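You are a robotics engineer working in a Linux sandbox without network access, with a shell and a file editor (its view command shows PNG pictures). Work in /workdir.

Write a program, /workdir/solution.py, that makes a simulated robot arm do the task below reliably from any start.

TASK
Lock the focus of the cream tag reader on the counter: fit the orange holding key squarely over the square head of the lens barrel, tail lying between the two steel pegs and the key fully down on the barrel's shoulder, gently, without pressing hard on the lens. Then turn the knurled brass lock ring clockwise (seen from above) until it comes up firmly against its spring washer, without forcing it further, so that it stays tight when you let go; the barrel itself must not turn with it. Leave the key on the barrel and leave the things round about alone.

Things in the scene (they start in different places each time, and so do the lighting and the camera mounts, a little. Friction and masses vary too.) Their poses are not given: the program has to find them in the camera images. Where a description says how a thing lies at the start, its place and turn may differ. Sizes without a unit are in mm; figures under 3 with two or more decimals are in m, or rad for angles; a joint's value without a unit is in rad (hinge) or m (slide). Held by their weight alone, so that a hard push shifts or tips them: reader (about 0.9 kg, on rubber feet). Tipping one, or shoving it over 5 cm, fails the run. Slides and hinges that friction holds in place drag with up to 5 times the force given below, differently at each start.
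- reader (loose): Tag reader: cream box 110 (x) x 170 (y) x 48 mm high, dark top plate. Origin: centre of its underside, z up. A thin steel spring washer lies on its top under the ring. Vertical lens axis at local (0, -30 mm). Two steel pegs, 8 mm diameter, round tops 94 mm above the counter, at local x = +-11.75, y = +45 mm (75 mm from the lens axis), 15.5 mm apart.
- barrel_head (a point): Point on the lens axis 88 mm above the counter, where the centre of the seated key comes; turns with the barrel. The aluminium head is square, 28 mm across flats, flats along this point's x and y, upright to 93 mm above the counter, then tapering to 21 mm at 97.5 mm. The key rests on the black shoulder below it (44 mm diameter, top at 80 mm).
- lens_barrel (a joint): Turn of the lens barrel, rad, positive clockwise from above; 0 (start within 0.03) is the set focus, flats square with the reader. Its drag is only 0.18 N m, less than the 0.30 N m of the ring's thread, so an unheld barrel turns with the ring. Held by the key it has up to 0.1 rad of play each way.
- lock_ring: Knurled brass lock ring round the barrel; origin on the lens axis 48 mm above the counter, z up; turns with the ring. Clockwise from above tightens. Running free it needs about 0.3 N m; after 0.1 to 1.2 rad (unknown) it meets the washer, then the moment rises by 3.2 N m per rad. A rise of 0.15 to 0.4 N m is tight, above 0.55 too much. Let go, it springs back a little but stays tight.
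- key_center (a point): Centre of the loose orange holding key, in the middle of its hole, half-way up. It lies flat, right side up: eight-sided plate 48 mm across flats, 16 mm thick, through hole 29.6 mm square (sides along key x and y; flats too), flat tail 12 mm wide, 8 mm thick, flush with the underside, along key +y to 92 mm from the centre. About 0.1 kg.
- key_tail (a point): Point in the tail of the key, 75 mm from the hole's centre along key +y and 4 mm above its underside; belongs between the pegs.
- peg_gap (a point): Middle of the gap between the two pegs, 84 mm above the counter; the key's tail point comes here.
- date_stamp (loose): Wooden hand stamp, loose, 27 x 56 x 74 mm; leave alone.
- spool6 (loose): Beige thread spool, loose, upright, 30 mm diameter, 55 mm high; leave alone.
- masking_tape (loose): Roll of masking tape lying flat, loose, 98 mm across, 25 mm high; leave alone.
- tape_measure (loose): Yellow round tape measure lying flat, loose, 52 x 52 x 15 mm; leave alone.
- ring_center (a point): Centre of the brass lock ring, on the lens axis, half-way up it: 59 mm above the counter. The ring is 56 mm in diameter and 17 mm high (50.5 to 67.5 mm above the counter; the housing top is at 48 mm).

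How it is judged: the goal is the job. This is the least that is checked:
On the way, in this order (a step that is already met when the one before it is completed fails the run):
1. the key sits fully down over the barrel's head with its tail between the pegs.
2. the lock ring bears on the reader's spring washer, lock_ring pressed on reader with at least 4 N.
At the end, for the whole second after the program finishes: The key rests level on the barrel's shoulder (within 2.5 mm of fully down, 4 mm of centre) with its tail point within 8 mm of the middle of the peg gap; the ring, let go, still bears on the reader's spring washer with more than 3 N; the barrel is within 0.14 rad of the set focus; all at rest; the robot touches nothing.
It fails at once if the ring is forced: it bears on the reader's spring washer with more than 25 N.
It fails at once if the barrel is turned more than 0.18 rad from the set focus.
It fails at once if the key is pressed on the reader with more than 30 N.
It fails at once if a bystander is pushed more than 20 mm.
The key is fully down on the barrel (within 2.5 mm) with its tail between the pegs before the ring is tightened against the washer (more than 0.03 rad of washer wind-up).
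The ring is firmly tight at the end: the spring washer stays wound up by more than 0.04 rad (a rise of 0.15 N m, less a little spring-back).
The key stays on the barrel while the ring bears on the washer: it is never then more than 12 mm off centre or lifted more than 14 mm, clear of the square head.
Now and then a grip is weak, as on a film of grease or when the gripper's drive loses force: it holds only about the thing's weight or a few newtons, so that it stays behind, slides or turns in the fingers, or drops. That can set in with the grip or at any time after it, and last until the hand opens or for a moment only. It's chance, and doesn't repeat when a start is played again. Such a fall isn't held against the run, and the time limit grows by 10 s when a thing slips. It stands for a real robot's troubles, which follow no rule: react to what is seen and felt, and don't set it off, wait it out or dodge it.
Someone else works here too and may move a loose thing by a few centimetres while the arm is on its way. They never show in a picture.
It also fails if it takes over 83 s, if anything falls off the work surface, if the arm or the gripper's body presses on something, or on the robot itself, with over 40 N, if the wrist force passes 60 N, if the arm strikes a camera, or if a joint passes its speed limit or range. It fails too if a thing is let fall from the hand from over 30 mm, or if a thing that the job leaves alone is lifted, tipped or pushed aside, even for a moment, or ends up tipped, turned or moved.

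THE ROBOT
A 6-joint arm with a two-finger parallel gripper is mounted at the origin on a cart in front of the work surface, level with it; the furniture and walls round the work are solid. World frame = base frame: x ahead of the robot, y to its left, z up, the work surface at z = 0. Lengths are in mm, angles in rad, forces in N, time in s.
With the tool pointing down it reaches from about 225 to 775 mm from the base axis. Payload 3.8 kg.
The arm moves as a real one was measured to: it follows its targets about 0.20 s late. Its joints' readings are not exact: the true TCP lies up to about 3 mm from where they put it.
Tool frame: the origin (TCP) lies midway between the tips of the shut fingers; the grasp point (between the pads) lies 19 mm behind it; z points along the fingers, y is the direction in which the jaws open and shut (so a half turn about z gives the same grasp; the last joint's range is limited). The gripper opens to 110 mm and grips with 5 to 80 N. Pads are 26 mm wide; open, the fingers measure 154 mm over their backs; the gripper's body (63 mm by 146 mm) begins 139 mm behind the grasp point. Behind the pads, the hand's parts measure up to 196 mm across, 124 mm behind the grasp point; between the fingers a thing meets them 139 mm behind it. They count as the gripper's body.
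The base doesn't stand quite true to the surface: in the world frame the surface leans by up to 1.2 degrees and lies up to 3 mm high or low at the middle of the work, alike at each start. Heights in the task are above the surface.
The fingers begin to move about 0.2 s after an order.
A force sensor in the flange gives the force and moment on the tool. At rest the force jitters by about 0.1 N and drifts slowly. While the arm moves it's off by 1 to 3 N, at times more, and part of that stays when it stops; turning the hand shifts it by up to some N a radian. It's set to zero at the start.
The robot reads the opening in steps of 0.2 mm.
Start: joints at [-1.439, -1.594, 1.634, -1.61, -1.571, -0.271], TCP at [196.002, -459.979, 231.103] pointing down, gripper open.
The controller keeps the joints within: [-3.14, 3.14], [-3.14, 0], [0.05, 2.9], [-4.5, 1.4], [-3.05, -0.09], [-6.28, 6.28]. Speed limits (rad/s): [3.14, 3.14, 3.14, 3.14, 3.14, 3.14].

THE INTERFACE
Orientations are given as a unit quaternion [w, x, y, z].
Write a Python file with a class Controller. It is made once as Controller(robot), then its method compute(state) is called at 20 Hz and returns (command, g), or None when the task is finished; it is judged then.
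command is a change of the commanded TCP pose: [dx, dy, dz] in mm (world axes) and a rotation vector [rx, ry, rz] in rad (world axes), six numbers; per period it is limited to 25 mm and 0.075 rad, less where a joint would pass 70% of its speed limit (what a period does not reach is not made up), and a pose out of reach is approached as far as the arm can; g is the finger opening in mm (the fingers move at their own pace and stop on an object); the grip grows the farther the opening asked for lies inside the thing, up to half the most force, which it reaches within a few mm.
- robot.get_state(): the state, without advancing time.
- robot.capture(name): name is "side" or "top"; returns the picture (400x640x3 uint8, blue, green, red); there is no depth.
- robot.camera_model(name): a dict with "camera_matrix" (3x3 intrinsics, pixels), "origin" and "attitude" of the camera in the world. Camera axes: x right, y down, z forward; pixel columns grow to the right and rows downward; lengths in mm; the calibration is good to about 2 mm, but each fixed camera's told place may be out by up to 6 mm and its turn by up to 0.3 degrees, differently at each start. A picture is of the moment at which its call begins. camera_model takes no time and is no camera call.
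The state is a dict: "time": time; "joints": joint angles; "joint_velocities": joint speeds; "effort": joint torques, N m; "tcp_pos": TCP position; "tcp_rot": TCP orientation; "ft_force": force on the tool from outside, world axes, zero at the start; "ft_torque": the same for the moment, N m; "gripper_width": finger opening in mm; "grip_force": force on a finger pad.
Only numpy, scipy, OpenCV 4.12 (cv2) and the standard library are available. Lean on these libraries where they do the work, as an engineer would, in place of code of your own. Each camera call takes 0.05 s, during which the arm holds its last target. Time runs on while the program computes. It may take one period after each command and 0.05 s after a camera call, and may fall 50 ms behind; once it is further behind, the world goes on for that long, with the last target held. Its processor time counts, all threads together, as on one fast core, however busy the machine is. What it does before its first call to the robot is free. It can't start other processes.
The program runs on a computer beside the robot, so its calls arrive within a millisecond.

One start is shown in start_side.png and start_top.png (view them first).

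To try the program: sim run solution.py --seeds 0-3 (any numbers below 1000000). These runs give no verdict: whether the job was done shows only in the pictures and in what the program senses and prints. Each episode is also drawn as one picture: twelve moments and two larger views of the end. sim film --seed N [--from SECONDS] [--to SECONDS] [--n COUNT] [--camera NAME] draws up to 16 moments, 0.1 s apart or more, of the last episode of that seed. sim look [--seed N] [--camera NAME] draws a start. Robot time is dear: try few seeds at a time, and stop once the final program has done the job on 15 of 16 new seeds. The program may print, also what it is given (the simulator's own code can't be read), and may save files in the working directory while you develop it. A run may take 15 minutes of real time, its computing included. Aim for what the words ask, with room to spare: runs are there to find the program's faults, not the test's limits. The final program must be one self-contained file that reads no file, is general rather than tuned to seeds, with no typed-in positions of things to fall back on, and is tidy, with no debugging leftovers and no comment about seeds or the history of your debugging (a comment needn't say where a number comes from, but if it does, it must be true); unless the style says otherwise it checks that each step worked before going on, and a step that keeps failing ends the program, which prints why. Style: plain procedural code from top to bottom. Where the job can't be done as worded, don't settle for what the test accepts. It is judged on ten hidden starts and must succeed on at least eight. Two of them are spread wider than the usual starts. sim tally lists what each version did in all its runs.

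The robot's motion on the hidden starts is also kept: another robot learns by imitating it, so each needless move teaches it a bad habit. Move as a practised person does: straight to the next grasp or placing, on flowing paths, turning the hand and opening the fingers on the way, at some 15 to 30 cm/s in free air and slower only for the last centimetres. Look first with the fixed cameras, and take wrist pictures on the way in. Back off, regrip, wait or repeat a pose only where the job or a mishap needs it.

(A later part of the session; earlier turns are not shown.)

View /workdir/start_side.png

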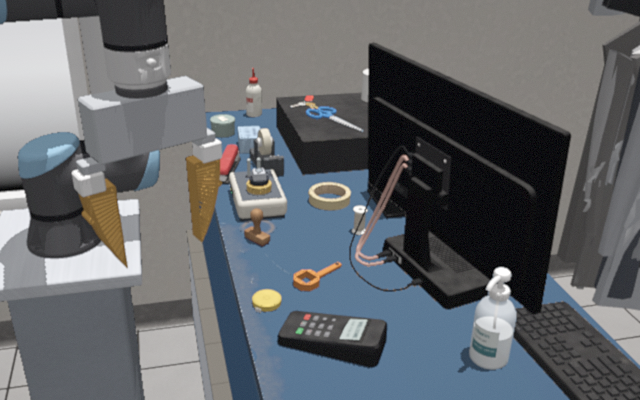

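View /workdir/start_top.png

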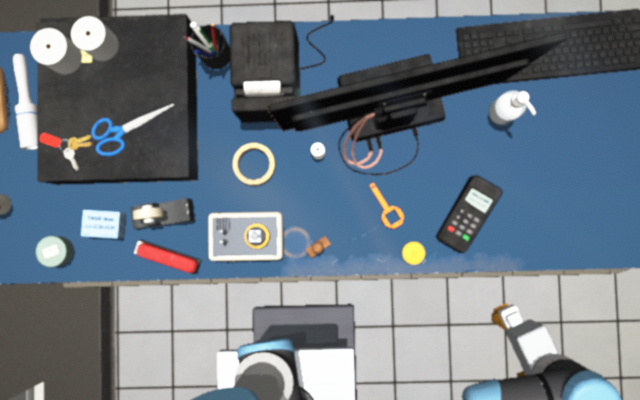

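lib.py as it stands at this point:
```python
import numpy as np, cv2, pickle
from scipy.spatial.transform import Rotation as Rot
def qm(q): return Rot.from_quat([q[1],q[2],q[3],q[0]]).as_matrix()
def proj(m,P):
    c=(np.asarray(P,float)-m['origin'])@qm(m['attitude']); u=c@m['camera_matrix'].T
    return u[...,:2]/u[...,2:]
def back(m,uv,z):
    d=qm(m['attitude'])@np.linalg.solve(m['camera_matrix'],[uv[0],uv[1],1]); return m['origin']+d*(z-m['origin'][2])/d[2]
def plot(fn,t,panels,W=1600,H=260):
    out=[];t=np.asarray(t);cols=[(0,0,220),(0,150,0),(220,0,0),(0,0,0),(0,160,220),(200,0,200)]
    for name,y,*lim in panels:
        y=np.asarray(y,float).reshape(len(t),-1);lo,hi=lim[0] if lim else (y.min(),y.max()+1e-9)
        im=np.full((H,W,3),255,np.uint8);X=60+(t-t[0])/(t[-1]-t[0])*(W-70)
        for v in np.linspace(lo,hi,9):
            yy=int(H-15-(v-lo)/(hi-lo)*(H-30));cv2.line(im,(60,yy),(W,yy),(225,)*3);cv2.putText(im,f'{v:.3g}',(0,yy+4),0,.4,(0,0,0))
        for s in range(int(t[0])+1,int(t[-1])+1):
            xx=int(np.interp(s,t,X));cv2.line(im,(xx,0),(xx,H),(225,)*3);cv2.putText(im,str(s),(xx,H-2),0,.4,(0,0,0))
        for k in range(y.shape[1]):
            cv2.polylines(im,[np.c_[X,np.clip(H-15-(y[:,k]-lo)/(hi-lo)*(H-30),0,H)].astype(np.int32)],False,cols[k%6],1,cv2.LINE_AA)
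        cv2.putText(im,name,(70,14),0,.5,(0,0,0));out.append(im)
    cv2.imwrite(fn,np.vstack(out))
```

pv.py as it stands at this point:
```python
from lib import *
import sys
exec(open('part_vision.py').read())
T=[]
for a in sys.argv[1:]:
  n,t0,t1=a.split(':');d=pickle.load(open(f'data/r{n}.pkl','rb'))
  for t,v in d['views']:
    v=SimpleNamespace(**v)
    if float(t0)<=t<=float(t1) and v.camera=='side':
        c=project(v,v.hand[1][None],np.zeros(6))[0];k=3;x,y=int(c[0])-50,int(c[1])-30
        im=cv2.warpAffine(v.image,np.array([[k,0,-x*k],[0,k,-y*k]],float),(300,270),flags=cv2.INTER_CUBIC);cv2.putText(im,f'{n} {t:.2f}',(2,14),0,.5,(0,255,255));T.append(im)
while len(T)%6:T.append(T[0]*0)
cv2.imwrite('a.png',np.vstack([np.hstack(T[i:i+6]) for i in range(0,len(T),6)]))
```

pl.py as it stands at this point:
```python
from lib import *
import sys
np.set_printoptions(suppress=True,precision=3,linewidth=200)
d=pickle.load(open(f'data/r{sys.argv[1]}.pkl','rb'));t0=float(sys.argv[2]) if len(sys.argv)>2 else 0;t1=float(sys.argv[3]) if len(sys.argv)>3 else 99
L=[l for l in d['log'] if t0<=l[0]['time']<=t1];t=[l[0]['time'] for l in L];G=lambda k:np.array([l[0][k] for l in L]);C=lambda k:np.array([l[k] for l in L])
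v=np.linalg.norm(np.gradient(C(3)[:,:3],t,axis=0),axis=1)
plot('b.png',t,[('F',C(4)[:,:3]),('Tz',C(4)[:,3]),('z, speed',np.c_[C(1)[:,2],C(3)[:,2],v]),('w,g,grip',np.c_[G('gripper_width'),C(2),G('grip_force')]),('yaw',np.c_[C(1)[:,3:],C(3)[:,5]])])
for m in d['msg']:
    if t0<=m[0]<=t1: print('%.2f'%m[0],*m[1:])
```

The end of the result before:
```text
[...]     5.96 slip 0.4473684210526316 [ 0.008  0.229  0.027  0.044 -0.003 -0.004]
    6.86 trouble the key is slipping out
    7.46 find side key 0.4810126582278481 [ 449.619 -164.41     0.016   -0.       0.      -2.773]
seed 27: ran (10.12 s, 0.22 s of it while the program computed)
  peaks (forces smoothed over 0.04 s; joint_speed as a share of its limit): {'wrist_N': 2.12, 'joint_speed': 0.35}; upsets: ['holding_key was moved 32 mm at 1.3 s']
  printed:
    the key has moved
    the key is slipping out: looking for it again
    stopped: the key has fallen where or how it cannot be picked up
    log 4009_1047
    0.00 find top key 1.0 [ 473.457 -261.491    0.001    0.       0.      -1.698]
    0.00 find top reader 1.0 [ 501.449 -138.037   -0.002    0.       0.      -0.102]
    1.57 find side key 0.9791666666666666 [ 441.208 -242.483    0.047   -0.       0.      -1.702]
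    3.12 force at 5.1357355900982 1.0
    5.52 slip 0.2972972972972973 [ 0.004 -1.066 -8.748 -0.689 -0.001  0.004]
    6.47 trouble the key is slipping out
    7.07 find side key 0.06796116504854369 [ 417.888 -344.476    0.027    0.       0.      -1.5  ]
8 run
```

```bash
cd /workdir; cat > pf.py <<'E'
from lib import *
import sys
T=[]
for n in sys.argv[1:]:
    d=pickle.load(open(f'data/r{n}.pkl','rb'))
    F=[m for m in d['msg'] if m[1]=='fallen']
    if not F: continue
    V=[v for t,v in d['views'] if t==F[0][0]][:2]
    T.append(np.hstack([cv2.resize(V[0]['image'][120:280,200:440],None,fx=2,fy=2,interpolation=cv2.INTER_CUBIC),cv2.resize(V[1]['image'][140:300,190:400],None,fx=2,fy=2,interpolation=cv2.INTER_CUBIC)]))
if len(T)%2:T.append(T[0]*0)
cv2.imwrite('c.png',np.vstack([np.hstack(T[i:i+2]) for i in range(0,len(T),2)]))
E
python3 pf.py $(awk '$1=="log"{print $2}' out.txt); python3 pv.py 4149_1094:4:8.5 4115_1126:4:8.4; python3 pl.py 4149_1094 3.5 6; python3 pl.py 4115_1126 3.5 9
```

View /workdir/c.png

View /workdir/a.png

```text
3.57 held 1.0 [ 0.002  0.148 -2.394  0.002  0.     0.   ]
3.57 follow reader None
3.57 force at 5.611354052259913 1.0
3.87 held 0.9428571428571428 [ 0.003  0.13  -2.064  0.006  0.001  0.   ]
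3.87 follow reader None
4.17 held 0.8857142857142857 [ 0.007  0.569 -2.407  0.009  0.001  0.001]
4.17 follow reader 0.8
4.47 held 0.8620689655172413 [ 0.005  0.409 -1.553 -0.002  0.     0.003]
4.47 follow reader 0.7662337662337663
4.77 held 0.45 [ 0.011  0.572 -1.272 -0.012  0.     0.002]
4.77 slip 0.45 [ 0.011  0.572 -1.272 -0.012  0.     0.002]
3.57 held 0.8636363636363636 [ 0.    -0.012 -2.07  -0.     0.     0.   ]
3.57 follow reader 1.0
3.57 force at 4.384250707961204 1.0
3.87 held 0.9545454545454546 [ 0.001 -0.019 -2.374  0.004  0.001  0.   ]
3.87 follow reader 1.0
4.17 held 0.9850746268656716 [ 0.002  0.306 -2.894  0.009  0.     0.   ]
4.17 follow reader 0.8860759493670886
4.47 held 0.9508196721311475 [-0.    -0.262 -2.404  0.002  0.     0.001]
4.47 follow reader 0.8021978021978022
4.77 held 0.16326530612244897 [ 0.002  0.741 -1.575  0.059  0.     0.001]
4.77 slip 0.16326530612244897 [ 0.002  0.741 -1.575  0.059  0.     0.001]
5.72 trouble the key is slipping out
6.32 find side key 0.9880952380952381 [424.836 -38.384  -0.002  -0.     -0.     -1.502]
6.32 follow key 0.9880952380952381
6.62 follow key 0.9880952380952381
6.92 follow key 0.9880952380952381
7.17 trouble a finger struck something
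7.47 find side key 0.9855072463768116 [424.669 -38.97   -0.006  -0.      0.     -1.503]
8.27 held 0.9821428571428571 [ 0.001  0.337 -2.368  0.001  0.     0.001]
8.27 follow reader 0.6111111111111112
8.27 find side reader 1.0 [453.595  61.879  -0.078   0.      0.     -0.261]
8.57 held 0.9824561403508771 [ 0.004  0.463 -2.651  0.002  0.001  0.001]
8.57 follow reader 1.0
8.87 held 0.9824561403508771 [ 0.004  0.939 -1.966 -0.006  0.001  0.001]
8.87 follow reader 0.8909090909090909
```

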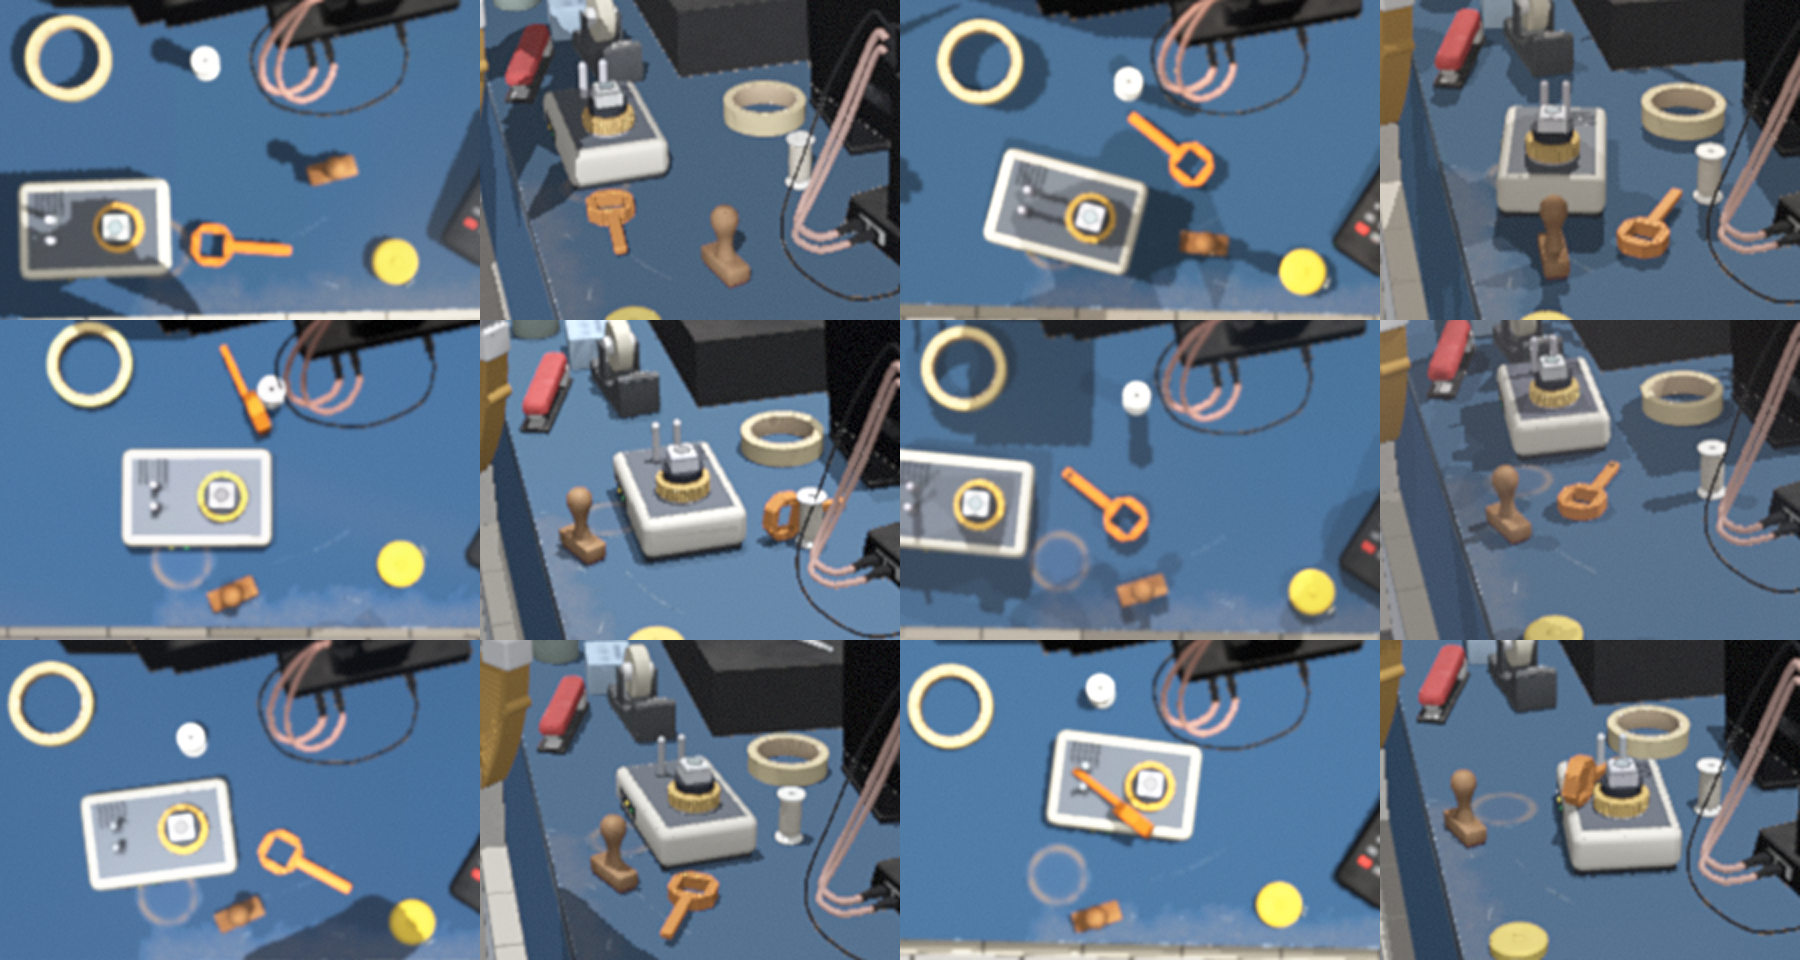

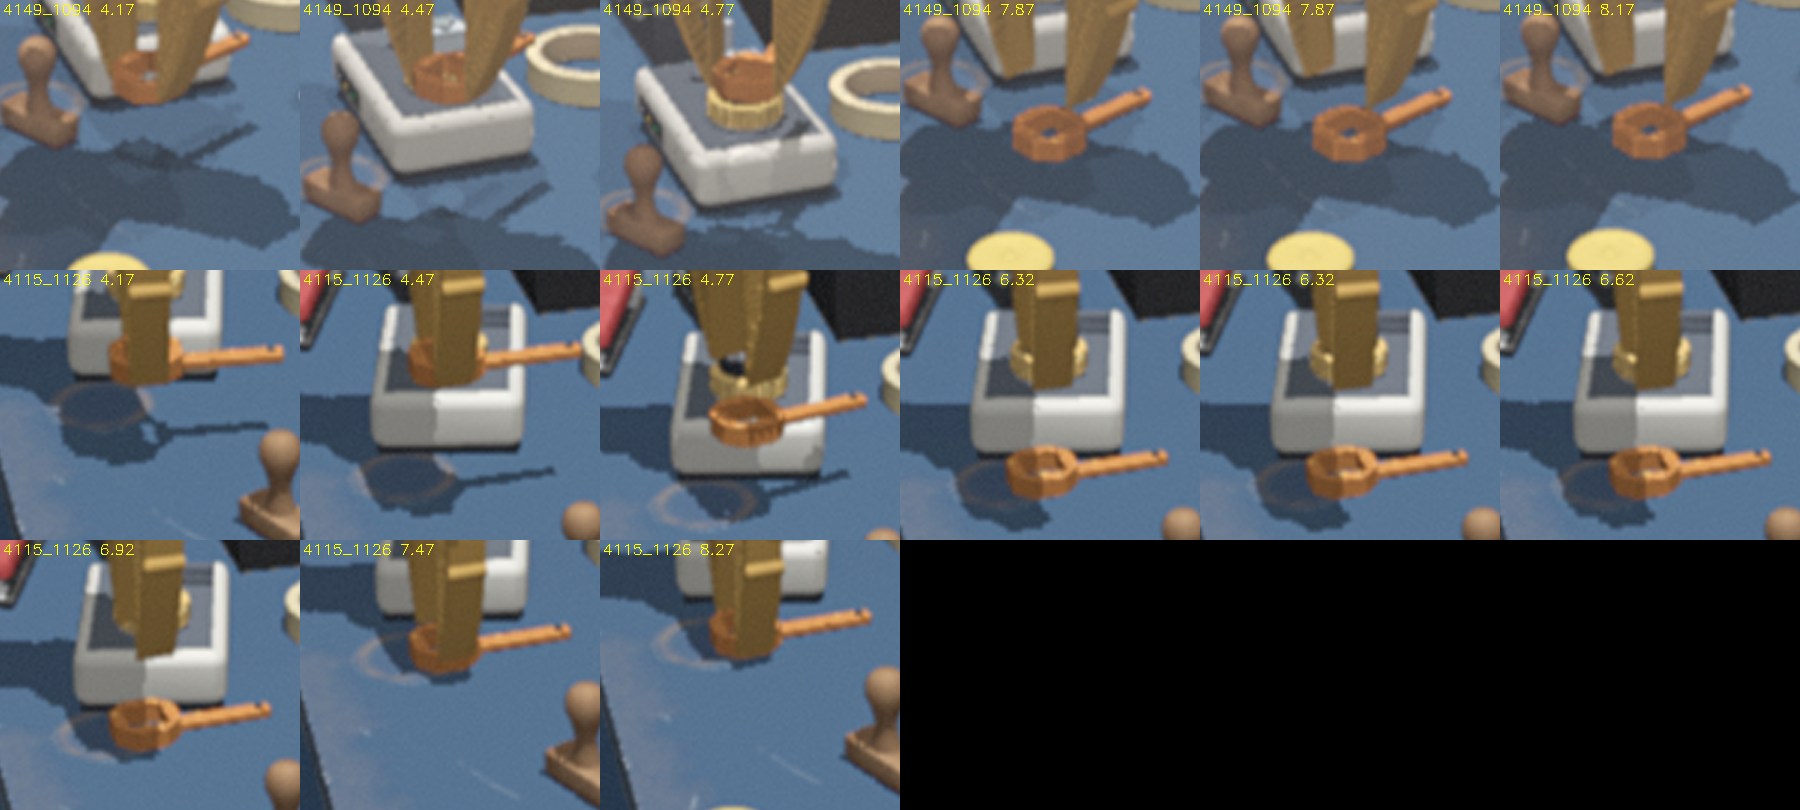

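```bash
cd /workdir; python3 - <<'E'
import pickle,numpy as np
np.set_printoptions(suppress=True,linewidth=220,precision=1)
for n,a,b in(('4124_899',3.6,4.6),('4135_917',3.2,4.2),('4144_1024',3.1,4.1)):
    L=[l for l in pickle.load(open(f'data/r{n}.pkl','rb'))['log'] if a<l[0]['time']<b]
    print(n)
    for k in('time','gripper_width','grip_force'):print(np.array([l[0][k] for l in L]))
    print(np.array([l[3][2] for l in L]))
E
mkdir -p fallen; cp $(awk '$1=="log"{print "data/r"$2".pkl"}' out.txt) fallen/
```

```text
4124_899
[3.6 3.7 3.8 3.9 3.9 4.  4.  4.2 4.2 4.3 4.3 4.5 4.5]
[47.5 45.4 45.4 46.3 47.  46.6 45.6 42.1 42.1 42.1 42.1 42.1 42.1]
[ 2.2 40.  40.   9.3  5.4  5.   4.9  0.   0.   0.   0.   0.   0. ]
[ 2.7  2.6  2.7  3.   4.8  8.  12.7 37.6 40.3 42.  43.  44.2 44.4]
4135_917
[3.2 3.3 3.3 3.4 3.5 3.5 3.6 3.6 3.8 3.9 3.9 4.  4.1 4.2]
[50.5 47.5 45.4 45.4 45.1 45.2 45.2 44.  43.8 43.8 43.8 43.8 43.8 43.8]
[ 0.   2.2 40.  40.  25.1 22.2 21.8 39.9 40.  40.  40.  40.  40.  40. ]
[ 2.8  2.7  2.7  2.7  3.1  4.7  7.9 12.7 37.6 40.3 42.  43.  44.2 44.4]
4144_1024
[3.1 3.2 3.2 3.3 3.4 3.4 3.5 3.5 3.6 3.7 3.7 3.8 3.8 3.9 4.  4.  4.1]
[50.5 47.5 45.6 45.1 46.1 46.5 46.5 44.  43.8 43.8 43.8 43.8 43.8 43.8 43.8 43.8 43.8]
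[ 0.   2.2 40.  27.7 11.1  9.1  8.9 38.3 40.  40.  40.  40.  40.  40.  40.  40.  40. ]
[  2.8   2.7   2.6   2.6   3.    4.7   7.9  12.6  27.   34.8  43.8  53.7  63.8  83.7  91.7  98.7 104.4]
```

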